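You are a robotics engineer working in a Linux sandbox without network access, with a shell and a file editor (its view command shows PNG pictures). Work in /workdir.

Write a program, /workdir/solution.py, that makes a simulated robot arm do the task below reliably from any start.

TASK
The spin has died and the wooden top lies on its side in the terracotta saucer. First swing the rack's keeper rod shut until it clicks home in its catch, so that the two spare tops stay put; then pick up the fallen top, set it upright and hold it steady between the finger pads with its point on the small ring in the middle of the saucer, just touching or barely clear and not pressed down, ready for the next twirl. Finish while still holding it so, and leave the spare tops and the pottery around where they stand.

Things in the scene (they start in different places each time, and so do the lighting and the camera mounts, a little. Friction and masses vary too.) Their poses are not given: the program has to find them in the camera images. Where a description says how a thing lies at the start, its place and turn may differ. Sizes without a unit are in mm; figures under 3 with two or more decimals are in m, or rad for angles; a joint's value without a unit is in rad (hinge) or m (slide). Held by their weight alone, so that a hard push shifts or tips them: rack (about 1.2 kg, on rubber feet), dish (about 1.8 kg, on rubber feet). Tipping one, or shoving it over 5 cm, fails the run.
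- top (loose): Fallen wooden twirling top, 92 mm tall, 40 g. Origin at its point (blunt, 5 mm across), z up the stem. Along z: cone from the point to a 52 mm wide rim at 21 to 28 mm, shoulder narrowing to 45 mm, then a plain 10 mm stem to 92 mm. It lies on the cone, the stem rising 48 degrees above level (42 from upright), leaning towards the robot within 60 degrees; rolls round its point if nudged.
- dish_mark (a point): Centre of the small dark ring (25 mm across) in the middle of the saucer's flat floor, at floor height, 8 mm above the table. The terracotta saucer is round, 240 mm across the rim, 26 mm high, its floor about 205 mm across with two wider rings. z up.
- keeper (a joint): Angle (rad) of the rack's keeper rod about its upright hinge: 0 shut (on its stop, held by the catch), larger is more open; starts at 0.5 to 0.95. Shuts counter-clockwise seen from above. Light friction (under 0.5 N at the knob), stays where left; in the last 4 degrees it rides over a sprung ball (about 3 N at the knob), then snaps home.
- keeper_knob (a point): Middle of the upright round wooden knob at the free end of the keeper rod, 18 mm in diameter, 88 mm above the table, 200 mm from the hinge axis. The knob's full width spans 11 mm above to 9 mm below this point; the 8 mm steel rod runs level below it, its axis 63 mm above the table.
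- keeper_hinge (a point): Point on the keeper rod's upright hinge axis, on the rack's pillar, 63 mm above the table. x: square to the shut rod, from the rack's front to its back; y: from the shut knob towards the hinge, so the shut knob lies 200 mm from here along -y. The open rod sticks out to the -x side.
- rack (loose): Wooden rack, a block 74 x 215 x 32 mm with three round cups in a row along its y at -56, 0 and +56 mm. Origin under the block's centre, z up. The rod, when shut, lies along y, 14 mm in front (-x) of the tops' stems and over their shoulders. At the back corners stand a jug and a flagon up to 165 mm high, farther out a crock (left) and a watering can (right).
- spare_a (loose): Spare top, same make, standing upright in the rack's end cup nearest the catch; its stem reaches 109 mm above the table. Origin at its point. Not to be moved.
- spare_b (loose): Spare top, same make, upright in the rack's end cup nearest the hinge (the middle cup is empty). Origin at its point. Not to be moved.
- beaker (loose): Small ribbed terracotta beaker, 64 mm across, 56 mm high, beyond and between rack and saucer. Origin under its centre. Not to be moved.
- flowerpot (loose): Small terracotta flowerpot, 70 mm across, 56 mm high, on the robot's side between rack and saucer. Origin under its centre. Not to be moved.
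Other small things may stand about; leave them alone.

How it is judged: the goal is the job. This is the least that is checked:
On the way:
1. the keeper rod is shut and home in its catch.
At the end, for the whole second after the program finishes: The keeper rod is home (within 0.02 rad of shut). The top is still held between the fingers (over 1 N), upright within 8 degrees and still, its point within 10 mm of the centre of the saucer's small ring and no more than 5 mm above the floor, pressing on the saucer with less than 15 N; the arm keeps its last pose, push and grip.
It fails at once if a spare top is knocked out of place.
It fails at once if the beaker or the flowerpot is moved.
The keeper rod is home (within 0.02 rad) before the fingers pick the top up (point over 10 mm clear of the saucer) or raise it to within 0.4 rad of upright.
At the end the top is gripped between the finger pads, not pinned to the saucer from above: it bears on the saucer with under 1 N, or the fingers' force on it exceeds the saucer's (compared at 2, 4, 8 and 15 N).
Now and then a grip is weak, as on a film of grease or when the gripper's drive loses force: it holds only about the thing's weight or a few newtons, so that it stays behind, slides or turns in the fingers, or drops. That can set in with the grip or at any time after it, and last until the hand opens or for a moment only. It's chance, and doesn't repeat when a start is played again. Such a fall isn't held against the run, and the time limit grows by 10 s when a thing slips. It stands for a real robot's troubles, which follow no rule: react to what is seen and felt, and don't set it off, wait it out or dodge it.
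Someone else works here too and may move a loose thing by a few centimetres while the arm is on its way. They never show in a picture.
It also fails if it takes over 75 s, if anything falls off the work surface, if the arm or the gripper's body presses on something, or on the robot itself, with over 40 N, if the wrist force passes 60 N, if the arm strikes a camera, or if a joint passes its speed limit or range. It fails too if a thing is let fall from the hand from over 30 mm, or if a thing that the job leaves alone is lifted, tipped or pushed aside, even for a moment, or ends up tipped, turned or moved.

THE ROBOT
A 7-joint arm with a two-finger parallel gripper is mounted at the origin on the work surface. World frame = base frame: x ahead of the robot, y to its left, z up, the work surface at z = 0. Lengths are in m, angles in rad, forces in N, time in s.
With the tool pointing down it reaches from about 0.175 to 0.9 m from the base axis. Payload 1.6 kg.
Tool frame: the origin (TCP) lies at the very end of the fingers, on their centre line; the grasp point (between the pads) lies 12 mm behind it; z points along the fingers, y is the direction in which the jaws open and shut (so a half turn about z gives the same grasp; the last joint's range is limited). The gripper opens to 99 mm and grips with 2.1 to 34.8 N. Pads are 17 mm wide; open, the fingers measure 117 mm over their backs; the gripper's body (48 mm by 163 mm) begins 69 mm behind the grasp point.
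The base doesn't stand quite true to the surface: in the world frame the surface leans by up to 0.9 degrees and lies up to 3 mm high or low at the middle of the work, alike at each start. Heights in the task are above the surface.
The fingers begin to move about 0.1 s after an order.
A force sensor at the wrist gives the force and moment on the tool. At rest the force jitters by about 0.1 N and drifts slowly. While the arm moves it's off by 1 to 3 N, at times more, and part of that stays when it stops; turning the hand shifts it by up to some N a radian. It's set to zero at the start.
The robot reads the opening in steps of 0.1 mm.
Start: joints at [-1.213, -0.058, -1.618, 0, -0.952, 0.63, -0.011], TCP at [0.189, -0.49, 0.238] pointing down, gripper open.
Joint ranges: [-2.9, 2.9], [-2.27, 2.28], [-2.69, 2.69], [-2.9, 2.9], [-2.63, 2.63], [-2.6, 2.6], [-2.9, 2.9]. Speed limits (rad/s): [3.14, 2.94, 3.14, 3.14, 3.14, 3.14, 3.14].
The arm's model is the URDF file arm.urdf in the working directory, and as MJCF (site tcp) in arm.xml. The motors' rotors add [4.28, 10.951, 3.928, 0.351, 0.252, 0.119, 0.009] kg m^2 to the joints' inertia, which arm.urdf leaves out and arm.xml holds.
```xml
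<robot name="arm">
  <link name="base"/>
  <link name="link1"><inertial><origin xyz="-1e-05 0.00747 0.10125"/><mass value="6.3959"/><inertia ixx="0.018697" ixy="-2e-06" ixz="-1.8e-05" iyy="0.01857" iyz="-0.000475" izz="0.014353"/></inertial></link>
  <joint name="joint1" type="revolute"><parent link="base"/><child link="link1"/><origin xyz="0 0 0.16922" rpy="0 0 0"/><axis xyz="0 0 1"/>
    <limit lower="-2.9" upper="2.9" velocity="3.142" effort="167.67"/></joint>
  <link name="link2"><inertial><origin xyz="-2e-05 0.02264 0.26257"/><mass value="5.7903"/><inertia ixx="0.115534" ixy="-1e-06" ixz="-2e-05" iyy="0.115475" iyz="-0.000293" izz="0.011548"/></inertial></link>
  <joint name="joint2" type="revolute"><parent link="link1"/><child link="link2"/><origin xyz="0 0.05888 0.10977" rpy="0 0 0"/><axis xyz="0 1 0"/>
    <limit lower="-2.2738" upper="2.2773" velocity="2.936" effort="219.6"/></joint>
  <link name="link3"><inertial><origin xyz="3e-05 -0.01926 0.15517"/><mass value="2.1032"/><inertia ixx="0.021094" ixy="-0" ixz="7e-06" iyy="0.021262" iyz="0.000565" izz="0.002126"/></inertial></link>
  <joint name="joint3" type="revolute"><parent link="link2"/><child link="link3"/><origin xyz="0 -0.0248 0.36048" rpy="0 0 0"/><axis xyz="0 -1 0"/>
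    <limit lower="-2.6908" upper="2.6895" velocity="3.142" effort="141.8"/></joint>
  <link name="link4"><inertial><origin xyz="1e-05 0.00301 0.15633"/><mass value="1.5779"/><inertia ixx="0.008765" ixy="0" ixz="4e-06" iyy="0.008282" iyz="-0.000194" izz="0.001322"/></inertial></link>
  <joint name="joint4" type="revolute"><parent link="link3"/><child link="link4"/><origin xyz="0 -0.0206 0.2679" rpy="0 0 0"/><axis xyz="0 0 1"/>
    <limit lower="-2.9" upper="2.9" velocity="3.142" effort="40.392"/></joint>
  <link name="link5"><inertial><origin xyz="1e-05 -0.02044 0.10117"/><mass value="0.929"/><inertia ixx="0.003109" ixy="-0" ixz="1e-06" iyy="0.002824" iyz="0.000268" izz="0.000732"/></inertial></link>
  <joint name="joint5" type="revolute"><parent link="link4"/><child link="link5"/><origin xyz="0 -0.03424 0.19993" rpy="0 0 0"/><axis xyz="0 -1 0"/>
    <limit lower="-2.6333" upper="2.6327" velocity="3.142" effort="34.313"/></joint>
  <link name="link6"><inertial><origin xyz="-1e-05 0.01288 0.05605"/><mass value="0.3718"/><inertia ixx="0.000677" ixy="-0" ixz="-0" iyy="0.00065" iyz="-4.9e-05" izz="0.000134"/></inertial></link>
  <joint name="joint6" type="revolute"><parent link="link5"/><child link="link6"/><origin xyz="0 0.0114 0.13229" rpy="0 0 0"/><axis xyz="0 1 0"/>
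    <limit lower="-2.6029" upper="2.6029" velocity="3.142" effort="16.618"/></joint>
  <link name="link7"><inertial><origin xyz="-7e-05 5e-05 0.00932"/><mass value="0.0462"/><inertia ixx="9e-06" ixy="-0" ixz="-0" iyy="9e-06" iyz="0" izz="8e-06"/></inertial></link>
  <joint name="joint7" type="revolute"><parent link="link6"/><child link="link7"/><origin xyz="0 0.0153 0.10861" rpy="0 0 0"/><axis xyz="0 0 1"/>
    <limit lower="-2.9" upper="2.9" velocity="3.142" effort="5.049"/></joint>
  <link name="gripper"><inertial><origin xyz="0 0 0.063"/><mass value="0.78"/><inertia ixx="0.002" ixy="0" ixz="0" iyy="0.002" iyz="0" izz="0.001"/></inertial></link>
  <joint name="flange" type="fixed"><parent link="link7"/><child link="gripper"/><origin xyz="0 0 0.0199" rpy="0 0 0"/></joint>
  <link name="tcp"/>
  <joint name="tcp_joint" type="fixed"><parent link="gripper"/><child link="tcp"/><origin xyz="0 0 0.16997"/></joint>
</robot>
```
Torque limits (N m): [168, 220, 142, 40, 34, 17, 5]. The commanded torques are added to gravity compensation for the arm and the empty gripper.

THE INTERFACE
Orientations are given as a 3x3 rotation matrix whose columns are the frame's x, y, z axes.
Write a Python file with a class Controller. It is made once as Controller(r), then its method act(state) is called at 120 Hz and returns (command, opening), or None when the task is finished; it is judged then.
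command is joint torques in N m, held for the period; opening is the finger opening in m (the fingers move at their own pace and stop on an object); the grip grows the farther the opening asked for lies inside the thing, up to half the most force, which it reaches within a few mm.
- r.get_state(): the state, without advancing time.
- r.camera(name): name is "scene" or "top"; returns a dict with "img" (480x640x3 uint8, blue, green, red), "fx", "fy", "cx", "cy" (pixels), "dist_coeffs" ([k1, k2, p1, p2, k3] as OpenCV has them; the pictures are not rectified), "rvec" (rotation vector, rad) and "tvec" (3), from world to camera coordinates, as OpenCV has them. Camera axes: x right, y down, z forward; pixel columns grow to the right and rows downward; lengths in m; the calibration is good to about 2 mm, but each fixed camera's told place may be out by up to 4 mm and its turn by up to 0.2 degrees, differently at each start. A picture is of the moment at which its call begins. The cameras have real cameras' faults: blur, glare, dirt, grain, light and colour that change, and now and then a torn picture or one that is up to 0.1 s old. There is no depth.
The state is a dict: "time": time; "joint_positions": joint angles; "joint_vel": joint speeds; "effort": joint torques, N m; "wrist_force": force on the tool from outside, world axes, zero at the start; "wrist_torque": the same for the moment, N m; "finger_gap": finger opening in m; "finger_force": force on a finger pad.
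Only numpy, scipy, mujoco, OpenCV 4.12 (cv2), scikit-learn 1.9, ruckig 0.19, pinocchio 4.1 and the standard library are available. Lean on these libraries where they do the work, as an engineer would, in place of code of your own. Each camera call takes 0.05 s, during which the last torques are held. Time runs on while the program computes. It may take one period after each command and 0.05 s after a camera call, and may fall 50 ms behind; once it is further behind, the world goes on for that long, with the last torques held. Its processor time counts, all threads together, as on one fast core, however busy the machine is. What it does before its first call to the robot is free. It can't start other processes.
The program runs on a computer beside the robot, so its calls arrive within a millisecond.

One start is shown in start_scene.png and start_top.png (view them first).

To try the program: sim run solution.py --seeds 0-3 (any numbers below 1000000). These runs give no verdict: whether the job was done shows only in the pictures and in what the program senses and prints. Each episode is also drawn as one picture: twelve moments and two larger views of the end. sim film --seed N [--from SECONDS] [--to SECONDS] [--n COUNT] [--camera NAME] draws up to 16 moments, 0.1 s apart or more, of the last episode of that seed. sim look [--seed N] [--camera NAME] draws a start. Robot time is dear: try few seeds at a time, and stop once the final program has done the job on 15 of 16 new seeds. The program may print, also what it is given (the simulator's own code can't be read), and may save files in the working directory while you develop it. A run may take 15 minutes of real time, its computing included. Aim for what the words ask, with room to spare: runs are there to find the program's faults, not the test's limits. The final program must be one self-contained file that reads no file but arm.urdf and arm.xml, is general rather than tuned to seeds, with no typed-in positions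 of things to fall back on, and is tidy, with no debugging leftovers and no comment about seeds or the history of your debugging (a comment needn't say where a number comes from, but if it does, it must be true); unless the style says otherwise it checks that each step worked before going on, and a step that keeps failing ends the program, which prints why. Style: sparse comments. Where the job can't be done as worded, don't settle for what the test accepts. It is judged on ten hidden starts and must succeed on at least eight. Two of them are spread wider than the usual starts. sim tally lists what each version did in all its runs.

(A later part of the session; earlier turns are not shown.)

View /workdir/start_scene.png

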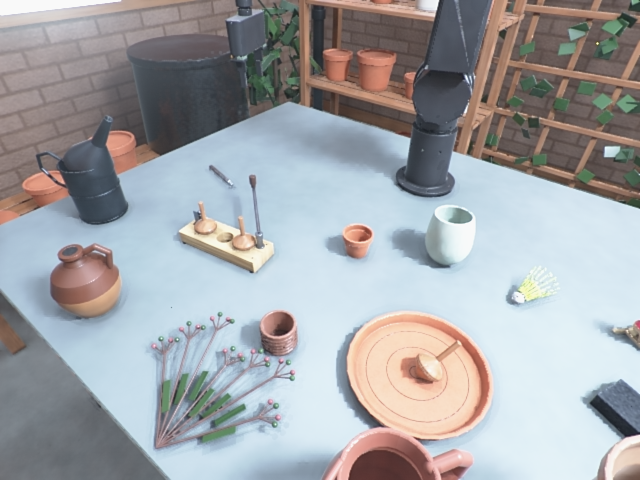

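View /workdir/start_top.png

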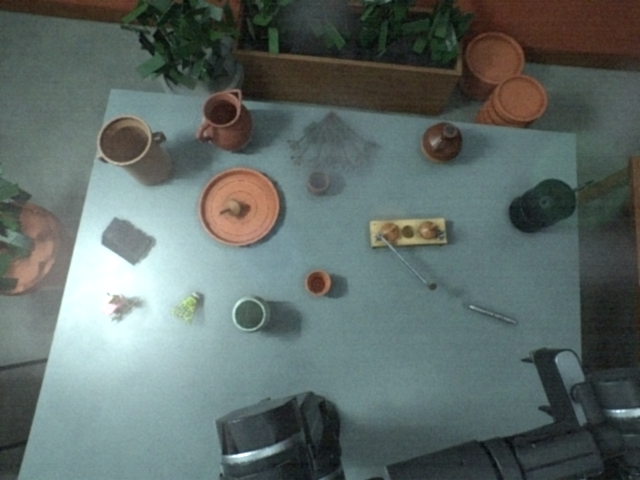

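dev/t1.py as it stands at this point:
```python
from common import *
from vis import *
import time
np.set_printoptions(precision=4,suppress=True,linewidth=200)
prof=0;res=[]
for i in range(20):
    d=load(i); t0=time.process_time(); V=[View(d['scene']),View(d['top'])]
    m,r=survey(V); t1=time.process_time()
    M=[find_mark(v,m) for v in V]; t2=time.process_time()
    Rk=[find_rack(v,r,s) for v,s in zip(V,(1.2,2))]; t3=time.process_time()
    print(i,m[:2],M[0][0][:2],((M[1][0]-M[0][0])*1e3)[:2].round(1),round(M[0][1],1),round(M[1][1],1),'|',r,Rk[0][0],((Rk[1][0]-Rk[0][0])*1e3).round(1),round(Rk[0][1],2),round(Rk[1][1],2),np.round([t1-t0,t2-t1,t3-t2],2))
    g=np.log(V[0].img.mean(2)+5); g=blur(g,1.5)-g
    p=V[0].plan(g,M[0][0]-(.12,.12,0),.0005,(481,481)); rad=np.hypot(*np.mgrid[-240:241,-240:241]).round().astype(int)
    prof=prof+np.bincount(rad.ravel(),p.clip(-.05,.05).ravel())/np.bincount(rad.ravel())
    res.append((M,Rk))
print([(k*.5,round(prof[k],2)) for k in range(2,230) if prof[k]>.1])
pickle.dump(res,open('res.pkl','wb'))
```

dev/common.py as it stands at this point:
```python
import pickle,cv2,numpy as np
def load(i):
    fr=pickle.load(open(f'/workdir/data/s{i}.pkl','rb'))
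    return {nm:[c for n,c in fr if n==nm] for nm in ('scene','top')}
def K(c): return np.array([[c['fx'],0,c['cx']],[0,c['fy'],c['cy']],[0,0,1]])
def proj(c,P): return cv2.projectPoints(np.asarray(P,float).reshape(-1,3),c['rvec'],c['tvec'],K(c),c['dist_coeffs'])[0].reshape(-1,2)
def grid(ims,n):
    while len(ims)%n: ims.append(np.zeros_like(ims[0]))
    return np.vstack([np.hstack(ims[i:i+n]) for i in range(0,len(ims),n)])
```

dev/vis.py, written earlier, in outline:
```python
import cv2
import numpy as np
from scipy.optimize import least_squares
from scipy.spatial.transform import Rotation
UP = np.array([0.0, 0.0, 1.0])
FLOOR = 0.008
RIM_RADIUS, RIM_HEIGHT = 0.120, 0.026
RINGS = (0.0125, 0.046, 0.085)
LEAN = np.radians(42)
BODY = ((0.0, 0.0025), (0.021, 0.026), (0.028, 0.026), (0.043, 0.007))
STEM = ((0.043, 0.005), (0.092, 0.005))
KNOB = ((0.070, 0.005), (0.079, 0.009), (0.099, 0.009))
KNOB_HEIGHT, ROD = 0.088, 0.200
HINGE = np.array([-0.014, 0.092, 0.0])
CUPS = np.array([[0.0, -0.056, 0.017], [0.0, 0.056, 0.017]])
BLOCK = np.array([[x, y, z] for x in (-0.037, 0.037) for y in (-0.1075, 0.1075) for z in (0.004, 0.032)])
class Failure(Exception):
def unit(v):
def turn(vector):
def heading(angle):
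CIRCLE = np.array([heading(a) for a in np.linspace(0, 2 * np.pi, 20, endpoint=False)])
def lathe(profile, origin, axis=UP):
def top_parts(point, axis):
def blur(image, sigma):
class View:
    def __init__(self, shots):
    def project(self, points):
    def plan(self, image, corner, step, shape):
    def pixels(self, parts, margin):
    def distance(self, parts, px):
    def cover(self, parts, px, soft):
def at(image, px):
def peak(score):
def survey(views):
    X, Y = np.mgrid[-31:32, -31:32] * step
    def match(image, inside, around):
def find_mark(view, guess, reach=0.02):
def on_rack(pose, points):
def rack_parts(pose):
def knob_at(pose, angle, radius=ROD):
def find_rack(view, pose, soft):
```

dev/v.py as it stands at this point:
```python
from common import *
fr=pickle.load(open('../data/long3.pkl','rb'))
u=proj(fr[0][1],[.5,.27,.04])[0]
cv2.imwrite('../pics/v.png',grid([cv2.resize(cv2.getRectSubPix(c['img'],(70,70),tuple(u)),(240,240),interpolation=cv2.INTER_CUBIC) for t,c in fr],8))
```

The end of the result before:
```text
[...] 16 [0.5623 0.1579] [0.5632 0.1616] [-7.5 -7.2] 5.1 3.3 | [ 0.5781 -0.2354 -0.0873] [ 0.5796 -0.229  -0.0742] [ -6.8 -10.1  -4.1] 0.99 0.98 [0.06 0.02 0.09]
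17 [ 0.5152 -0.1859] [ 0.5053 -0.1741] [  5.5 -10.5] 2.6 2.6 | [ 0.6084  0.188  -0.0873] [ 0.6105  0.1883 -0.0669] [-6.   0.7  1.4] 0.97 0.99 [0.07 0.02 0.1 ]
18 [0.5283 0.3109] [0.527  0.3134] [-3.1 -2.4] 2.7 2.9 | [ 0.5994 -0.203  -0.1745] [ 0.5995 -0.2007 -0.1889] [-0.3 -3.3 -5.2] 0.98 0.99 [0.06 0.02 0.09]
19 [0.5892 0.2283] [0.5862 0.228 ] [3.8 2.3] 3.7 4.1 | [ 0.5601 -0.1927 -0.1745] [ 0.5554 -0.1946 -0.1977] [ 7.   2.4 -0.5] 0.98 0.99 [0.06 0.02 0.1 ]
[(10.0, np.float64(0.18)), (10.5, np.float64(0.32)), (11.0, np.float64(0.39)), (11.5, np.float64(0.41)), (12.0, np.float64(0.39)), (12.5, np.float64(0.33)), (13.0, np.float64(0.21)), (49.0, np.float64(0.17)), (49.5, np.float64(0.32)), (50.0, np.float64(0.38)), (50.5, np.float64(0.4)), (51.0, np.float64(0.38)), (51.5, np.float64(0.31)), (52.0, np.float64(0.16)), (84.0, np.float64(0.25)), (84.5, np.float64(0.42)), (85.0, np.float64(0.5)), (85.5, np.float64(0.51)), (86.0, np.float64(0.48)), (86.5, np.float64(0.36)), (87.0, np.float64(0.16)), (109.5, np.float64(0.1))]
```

```bash
cd /workdir/dev; sed -i 's/^RINGS = .*/RINGS = (0.0115, 0.0505, 0.0853)/' vis.py; OMP_NUM_THREADS=1 python3 t1.py | cut -c1-75
cat > t2.py <<'E'
from common import *
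from vis import *
np.set_printoptions(precision=4,suppress=True,linewidth=200)
res=pickle.load(open('res.pkl','rb'))
out=[];pl=[]
for i in range(20):
    d=load(i); V=[View(d['scene']),View(d['top'])]; M,Rk=res[i]
    print(i,triangulate(V,[m[0] for m in M])-[0,0,FLOOR],triangulate(V,[np.append(r[0][:2],.035) for r in Rk])-[0,0,.035])
    if i<10:
      v=V[0];p=Rk[0][0]; u=v.project([p[0]-.03,p[1],.05])[0].round()-80
      im=cv2.resize(v.img[int(u[1]):int(u[1])+160,int(u[0]):int(u[0])+160],None,fx=4,fy=4,interpolation=cv2.INTER_CUBIC).clip(0,255).astype('u1')
      for part in rack_parts(p)+[lathe(((.032,.001),(.07,.001)),on_rack(p,HINGE))]:
        h=cv2.convexHull(((v.project(part)-u+.5)*4-.5).round().astype('i')); cv2.polylines(im,[h],True,(255,0,0))
      cv2.polylines(im,[((v.project([knob_at(p,a)+.088*UP for a in np.arange(0,1.1,.05)])-u+.5)*4-.5).round().astype('i')],False,(0,255,0))
      out.append(im)
cv2.imwrite('../pics/v.png',grid(out[:9],3))
E
python3 t2.py
```

View /workdir/pics/v.png

```text
0 [ 0.4886 -0.108 ] [ 0.485 -0.111] [4.6 4.8] 4.2 4.0 | [ 0.6014  0.1928 -0
1 [0.5978 0.2897] [0.5994 0.2888] [-6.3  3. ] 6.3 5.7 | [ 0.5591 -0.2069  0
2 [ 0.5056 -0.2915] [ 0.5008 -0.2948] [9.4 2.8] 3.7 3.3 | [ 0.5829  0.1927 
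3 [0.4813 0.2738] [0.4788 0.2757] [-1.  -2.4] 6.9 5.4 | [ 0.5477 -0.2144  0
4 [ 0.5877 -0.1895] [ 0.5721 -0.1769] [19.1 -9.4] 2.6 2.7 | [ 0.6111  0.202
5 [0.5449 0.1027] [0.5418 0.1011] [1.1 2.1] 5.6 5.5 | [ 0.5443 -0.2139 -0.0
6 [ 0.4963 -0.2673] [ 0.4905 -0.2714] [4.8 6.7] 4.0 4.2 | [ 0.5972  0.1939 
7 [0.6077 0.2264] [0.6056 0.227 ] [ 0.9 -1.5] 5.7 4.6 | [ 0.5573 -0.192  -0
8 [ 0.5409 -0.2301] [ 0.5378 -0.2334] [0.7 3.7] 3.9 4.2 | [0.5907 0.2244 0.
9 [0.5341 0.2166] [0.5313 0.2182] [6.6 1.8] 7.0 3.6 | [ 0.5846 -0.1845  0.0
10 [ 0.539  -0.1947] [ 0.537  -0.1969] [1.1 2.5] 4.3 4.4 | [ 0.6134  0.1904
11 [ 0.5064 -0.3034] [ 0.5071 -0.3074] [-1.2  7.5] 3.8 3.9 | [ 0.5769  0.20
12 [0.5838 0.2278] [0.5832 0.2271] [-2.5  4.3] 6.7 5.4 | [ 0.5619 -0.2205 -
13 [0.6086 0.2222] [0.605  0.2219] [8.7 4.9] 6.7 5.2 | [ 0.5452 -0.1802 -0.
14 [0.5435 0.1   ] [0.5405 0.0985] [2.3 1.4] 6.1 4.9 | [ 0.5804 -0.1999  0.
15 [ 0.5349 -0.1396] [ 0.5321 -0.1411] [ 4.6 -1.6] 6.1 5.4 | [ 0.6016  0.21
16 [0.5623 0.1579] [0.5632 0.1615] [-7.3 -6.5] 7.7 4.7 | [ 0.5781 -0.2354 -
17 [ 0.5152 -0.1859] [ 0.5135 -0.1891] [-2.5  5.2] 3.8 4.3 | [ 0.6084  0.18
18 [0.5283 0.3109] [0.527  0.3134] [-3.4 -2.2] 5.9 4.5 | [ 0.5994 -0.203  -
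19 [0.5892 0.2283] [0.5861 0.2282] [4.2 2.1] 7.0 5.7 | [ 0.5601 -0.1927 -0.
[(10.0, np.float64(0.21)), (10.5, np.float64(0.37)), (11.0, np.float64(0.45
0 [ 0.4885 -0.1071  0.0024] [0.6001 0.1926 0.0011]
1 [ 0.5957  0.2904 -0.0019] [ 0.5603 -0.2091 -0.0004]
2 [ 0.5067 -0.2904  0.0034] [0.5814 0.1937 0.0006]
3 [ 0.478   0.2746 -0.0008] [ 0.5458 -0.2129  0.0002]
4 [ 0.5821 -0.1792  0.0044] [ 0.6097  0.2037 -0.0005]
5 [0.5427 0.1023 0.0008] [ 0.5445 -0.2152  0.0014]
6 [ 0.4944 -0.2655  0.0027] [0.5955 0.1947 0.0004]
7 [0.6061 0.2263 0.0001] [ 0.5565 -0.1879  0.0009]
8 [ 0.5386 -0.2307  0.0009] [ 0.5871  0.2257 -0.0028]
9 [0.5356 0.2193 0.0027] [ 0.5834 -0.1826  0.0022]
10 [ 0.538  -0.195   0.0008] [ 0.6118  0.1902 -0.0026]
11 [ 0.5074 -0.3022  0.001 ] [0.5752 0.2066 0.0007]
12 [ 0.5818  0.2292 -0.0002] [ 0.5607 -0.2207  0.0003]
13 [0.6104 0.2247 0.0041] [ 0.5444 -0.1802  0.0039]
14 [0.542  0.0995 0.0011] [ 0.5795 -0.2005  0.0016]
15 [ 0.5348 -0.1413  0.0011] [ 0.6     0.22   -0.0013]
16 [ 0.5583  0.1575 -0.0038] [ 0.5745 -0.2379 -0.0041]
17 [ 0.5126 -0.1861  0.0002] [ 0.607   0.1883 -0.0021]
18 [ 0.5247  0.3125 -0.0016] [ 0.599  -0.203  -0.0007]
19 [0.5888 0.2293 0.0019] [ 0.5599 -0.1913  0.0027]
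```

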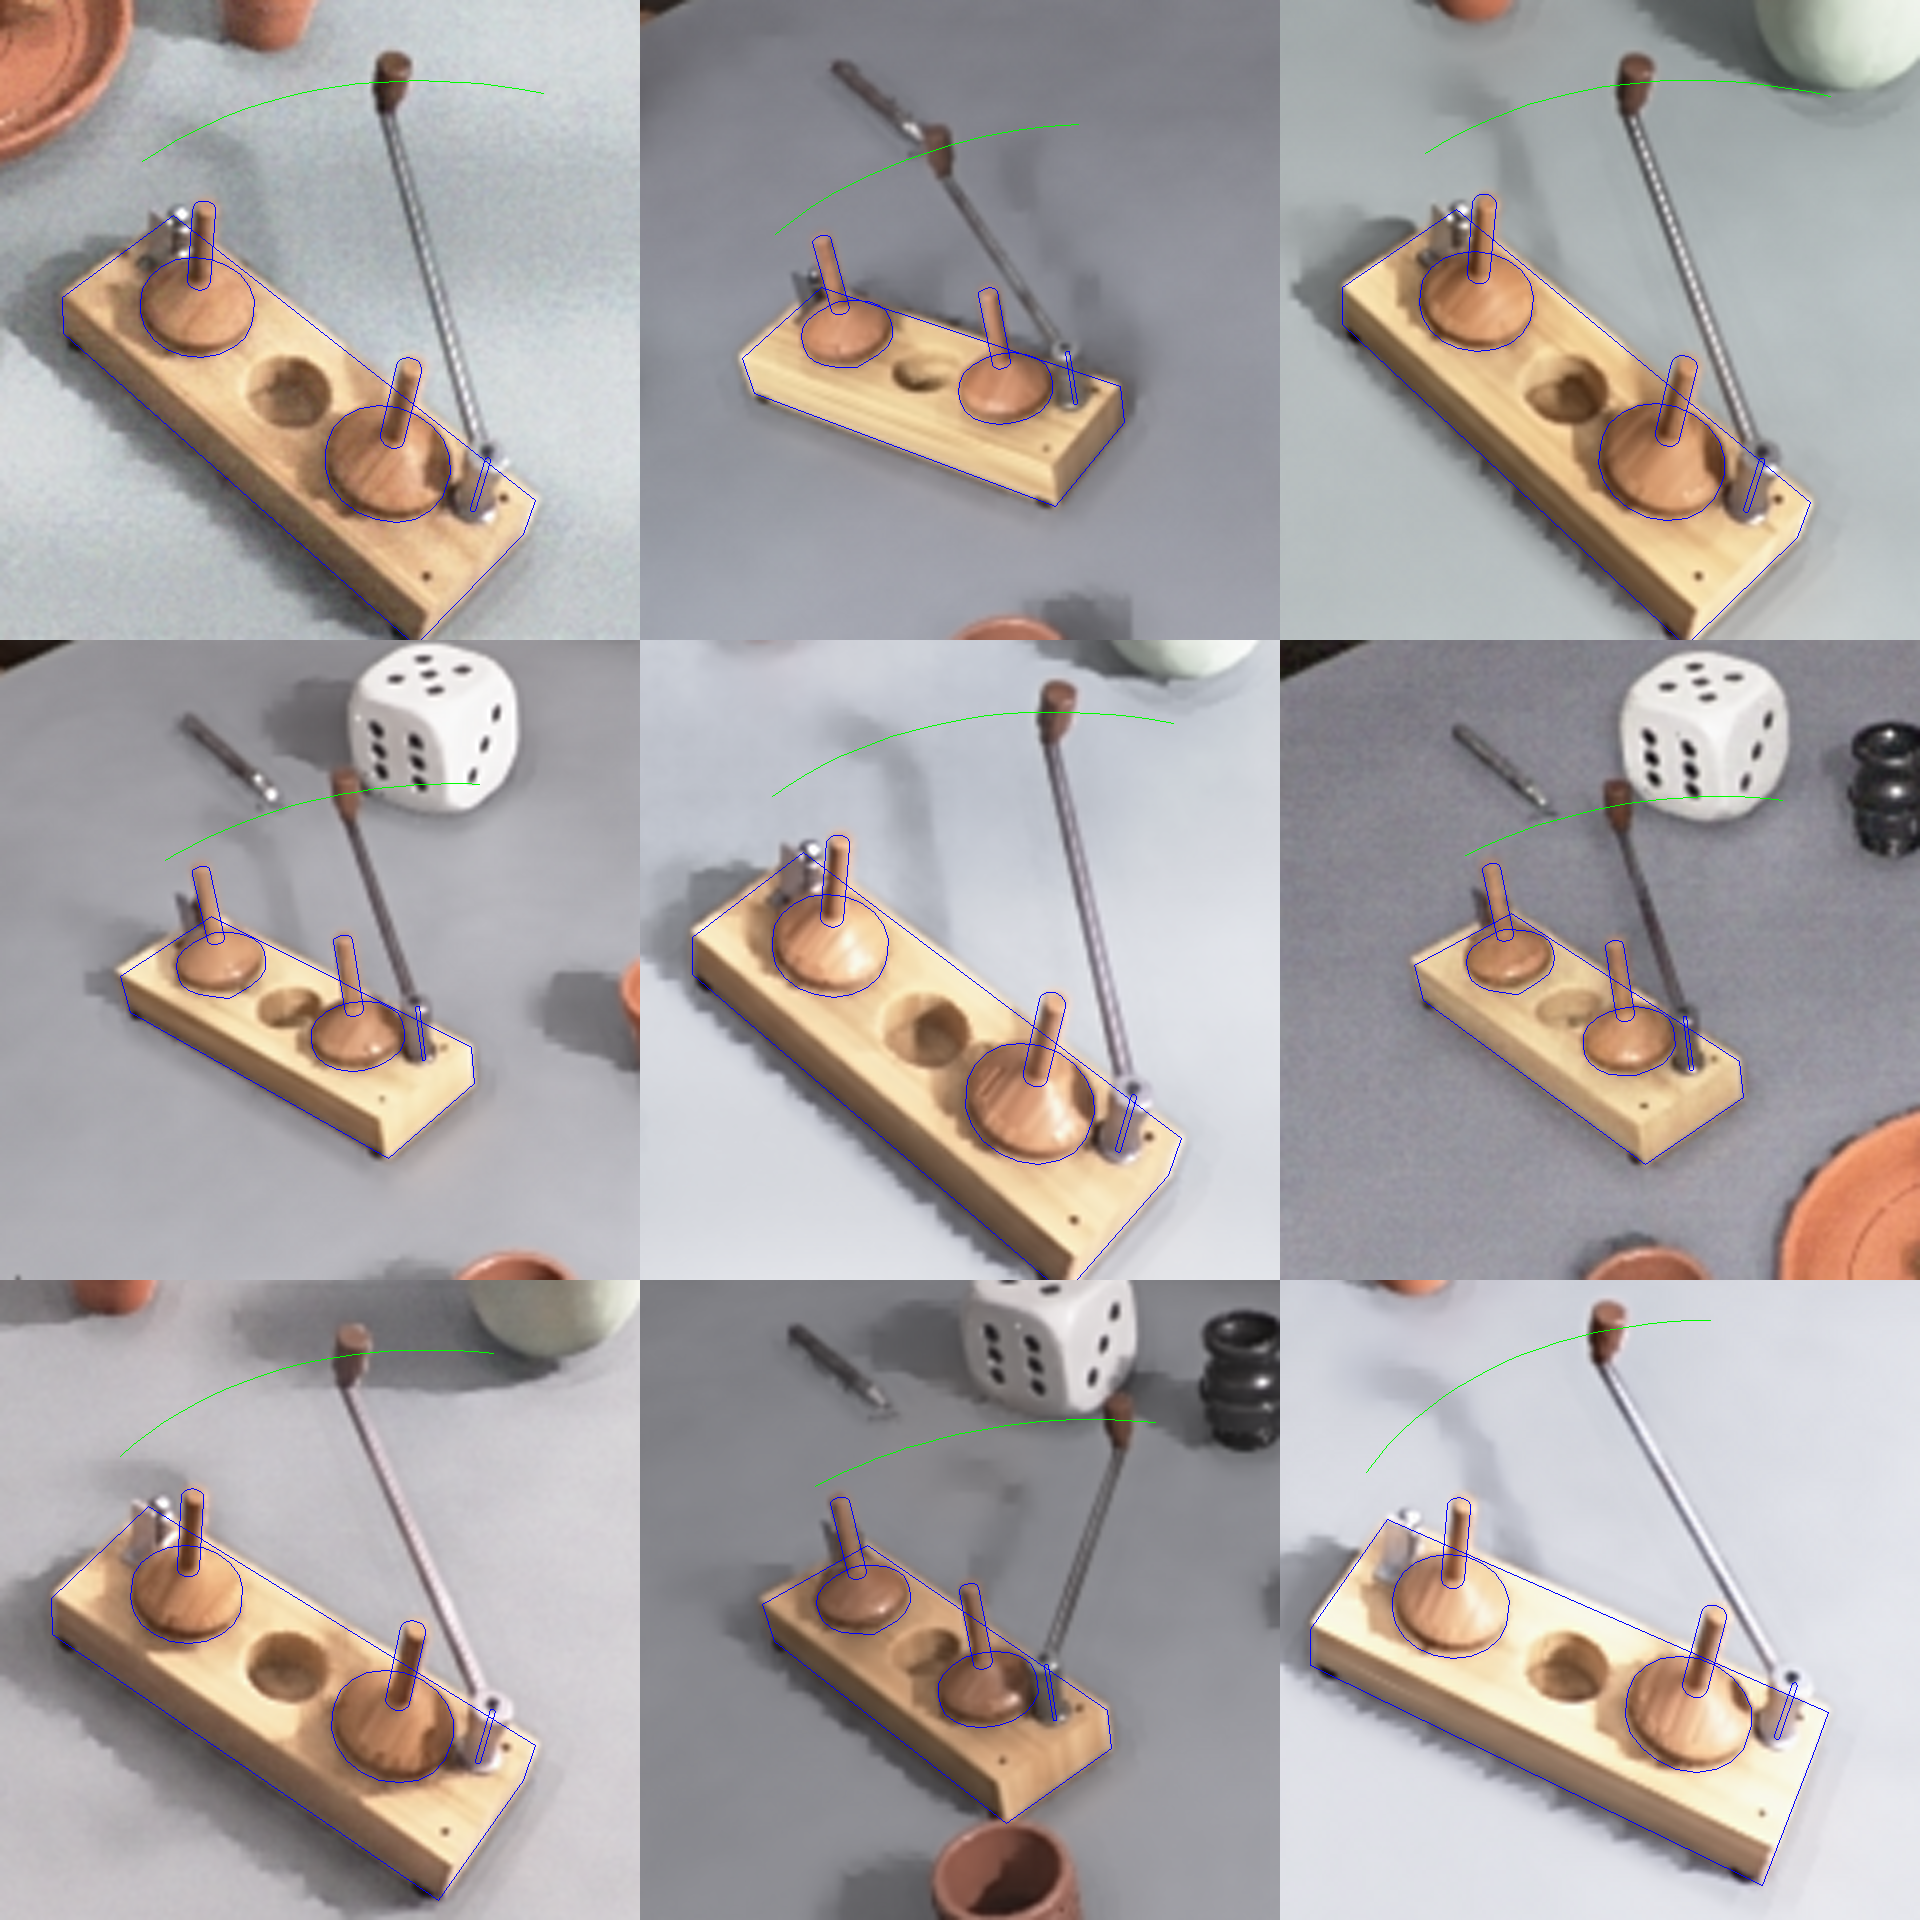

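```bash
cd /workdir/dev; cat > t3.py <<'E'
from common import *
from vis import *
np.set_printoptions(precision=4,suppress=True,linewidth=200)
res=pickle.load(open('res.pkl','rb'))
RING=np.array([heading(a) for a in np.linspace(0,2*np.pi,48,endpoint=False)])
def dish(p): return [np.vstack([RING*p[2]+[p[0],p[1],.024],RING*p[3]+[p[0],p[1],.004]])]
for i in range(20):
    d=load(i); V=[View(d['scene']),View(d['top'])]; M,Rk=res[i]; m,_=survey(V); o=[]
    for v,mm,s in zip(V,M,(1.2,2)):
        p=np.array([*m[:2],.12,.105])
        for k in range(2):
            px=v.pixels(dish(p),6); dd=v.distance(dish(p),px); px=px[dd>-6]; dd=dd[dd>-6]; w=at(v.warmth,px)
            a,b=np.median(w[dd>3]),np.percentile(w[dd<-3],20); seen=np.clip((w-a)/(b-a),0,1)
            p=least_squares(lambda p:v.cover(dish(p),px,s)-seen,p,loss='soft_l1',f_scale=.2,max_nfev=12).x
        o+=[((p[:2]-mm[0][:2])*1e3).round(1),p[2:],round(mm[1],1)]
    print(i,*o)
E
python3 t3.py
```

```text
0 [-1.  -0.4] [0.1218 0.1129] 4.2 [-0.1 -1.8] [0.1206 0.105 ] 4.0
1 [0.2 0.2] [0.1196 0.105 ] 6.3 [-2.4 -0.3] [0.1209 0.105 ] 5.7
2 [-1.4 -2. ] [0.1218 0.1149] 3.7 [-0.8 -2.7] [0.1229 0.105 ] 3.3
3 [ 1.2 -0.8] [0.1203 0.105 ] 6.9 [ 0.4 -3.1] [0.1209 0.105 ] 5.4
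4 [ 11.5 -17.9] [0.1224 0.1152] 2.6 [-0.1 -1.6] [0.1204 0.105 ] 2.7
5 [ 0.8 -0.3] [0.1218 0.105 ] 5.6 [-2.2 -1.9] [0.121 0.105] 5.5
6 [-1.5 -2.7] [0.1224 0.1158] 4.0 [ 2.  -2.4] [0.1229 0.105 ] 4.2
7 [ 0.3 -0.7] [0.1208 0.105 ] 5.7 [ 0.6 -3.1] [0.1233 0.105 ] 4.6
8 [-1.1 -1.8] [0.1225 0.1162] 3.9 [ 0.5 -3.2] [0.1232 0.105 ] 4.2
9 [ 0.5 -0.7] [0.1207 0.105 ] 7.0 [-1.7 -2.5] [0.1209 0.105 ] 3.6
10 [-0.9 -1.4] [0.1215 0.1138] 4.3 [-0.5 -2.2] [0.1215 0.105 ] 4.4
11 [-1.4 -2.8] [0.1219 0.1151] 3.8 [-1.5 -1.8] [0.1213 0.105 ] 3.9
12 [-0.  -0.5] [0.1202 0.105 ] 6.7 [-2.2 -2.8] [0.1231 0.105 ] 5.4
13 [ 0.  -0.5] [0.12  0.105] 6.7 [-0.8 -3.3] [0.1204 0.105 ] 5.2
14 [ 0.8 -0.3] [0.1206 0.105 ] 6.1 [-2.  -3.3] [0.1207 0.105 ] 4.9
15 [-1.1 -1.2] [0.1202 0.1132] 6.1 [-2.5 -1.7] [0.1224 0.105 ] 5.4
16 [ 0.3 -0.4] [0.1206 0.105 ] 7.7 [-3.6 -3.1] [0.1223 0.105 ] 4.7
17 [-0.9 -1.8] [0.1211 0.1143] 3.8 [ 0.3 -1.8] [0.1202 0.105 ] 4.3
18 [ 0.4 -0.8] [0.1199 0.105 ] 5.9 [-0.3 -1.7] [0.1231 0.105 ] 4.5
19 [ 0.5 -0.8] [0.1209 0.105 ] 7.0 [ 0.1 -3.5] [0.1225 0.105 ] 5.7
```

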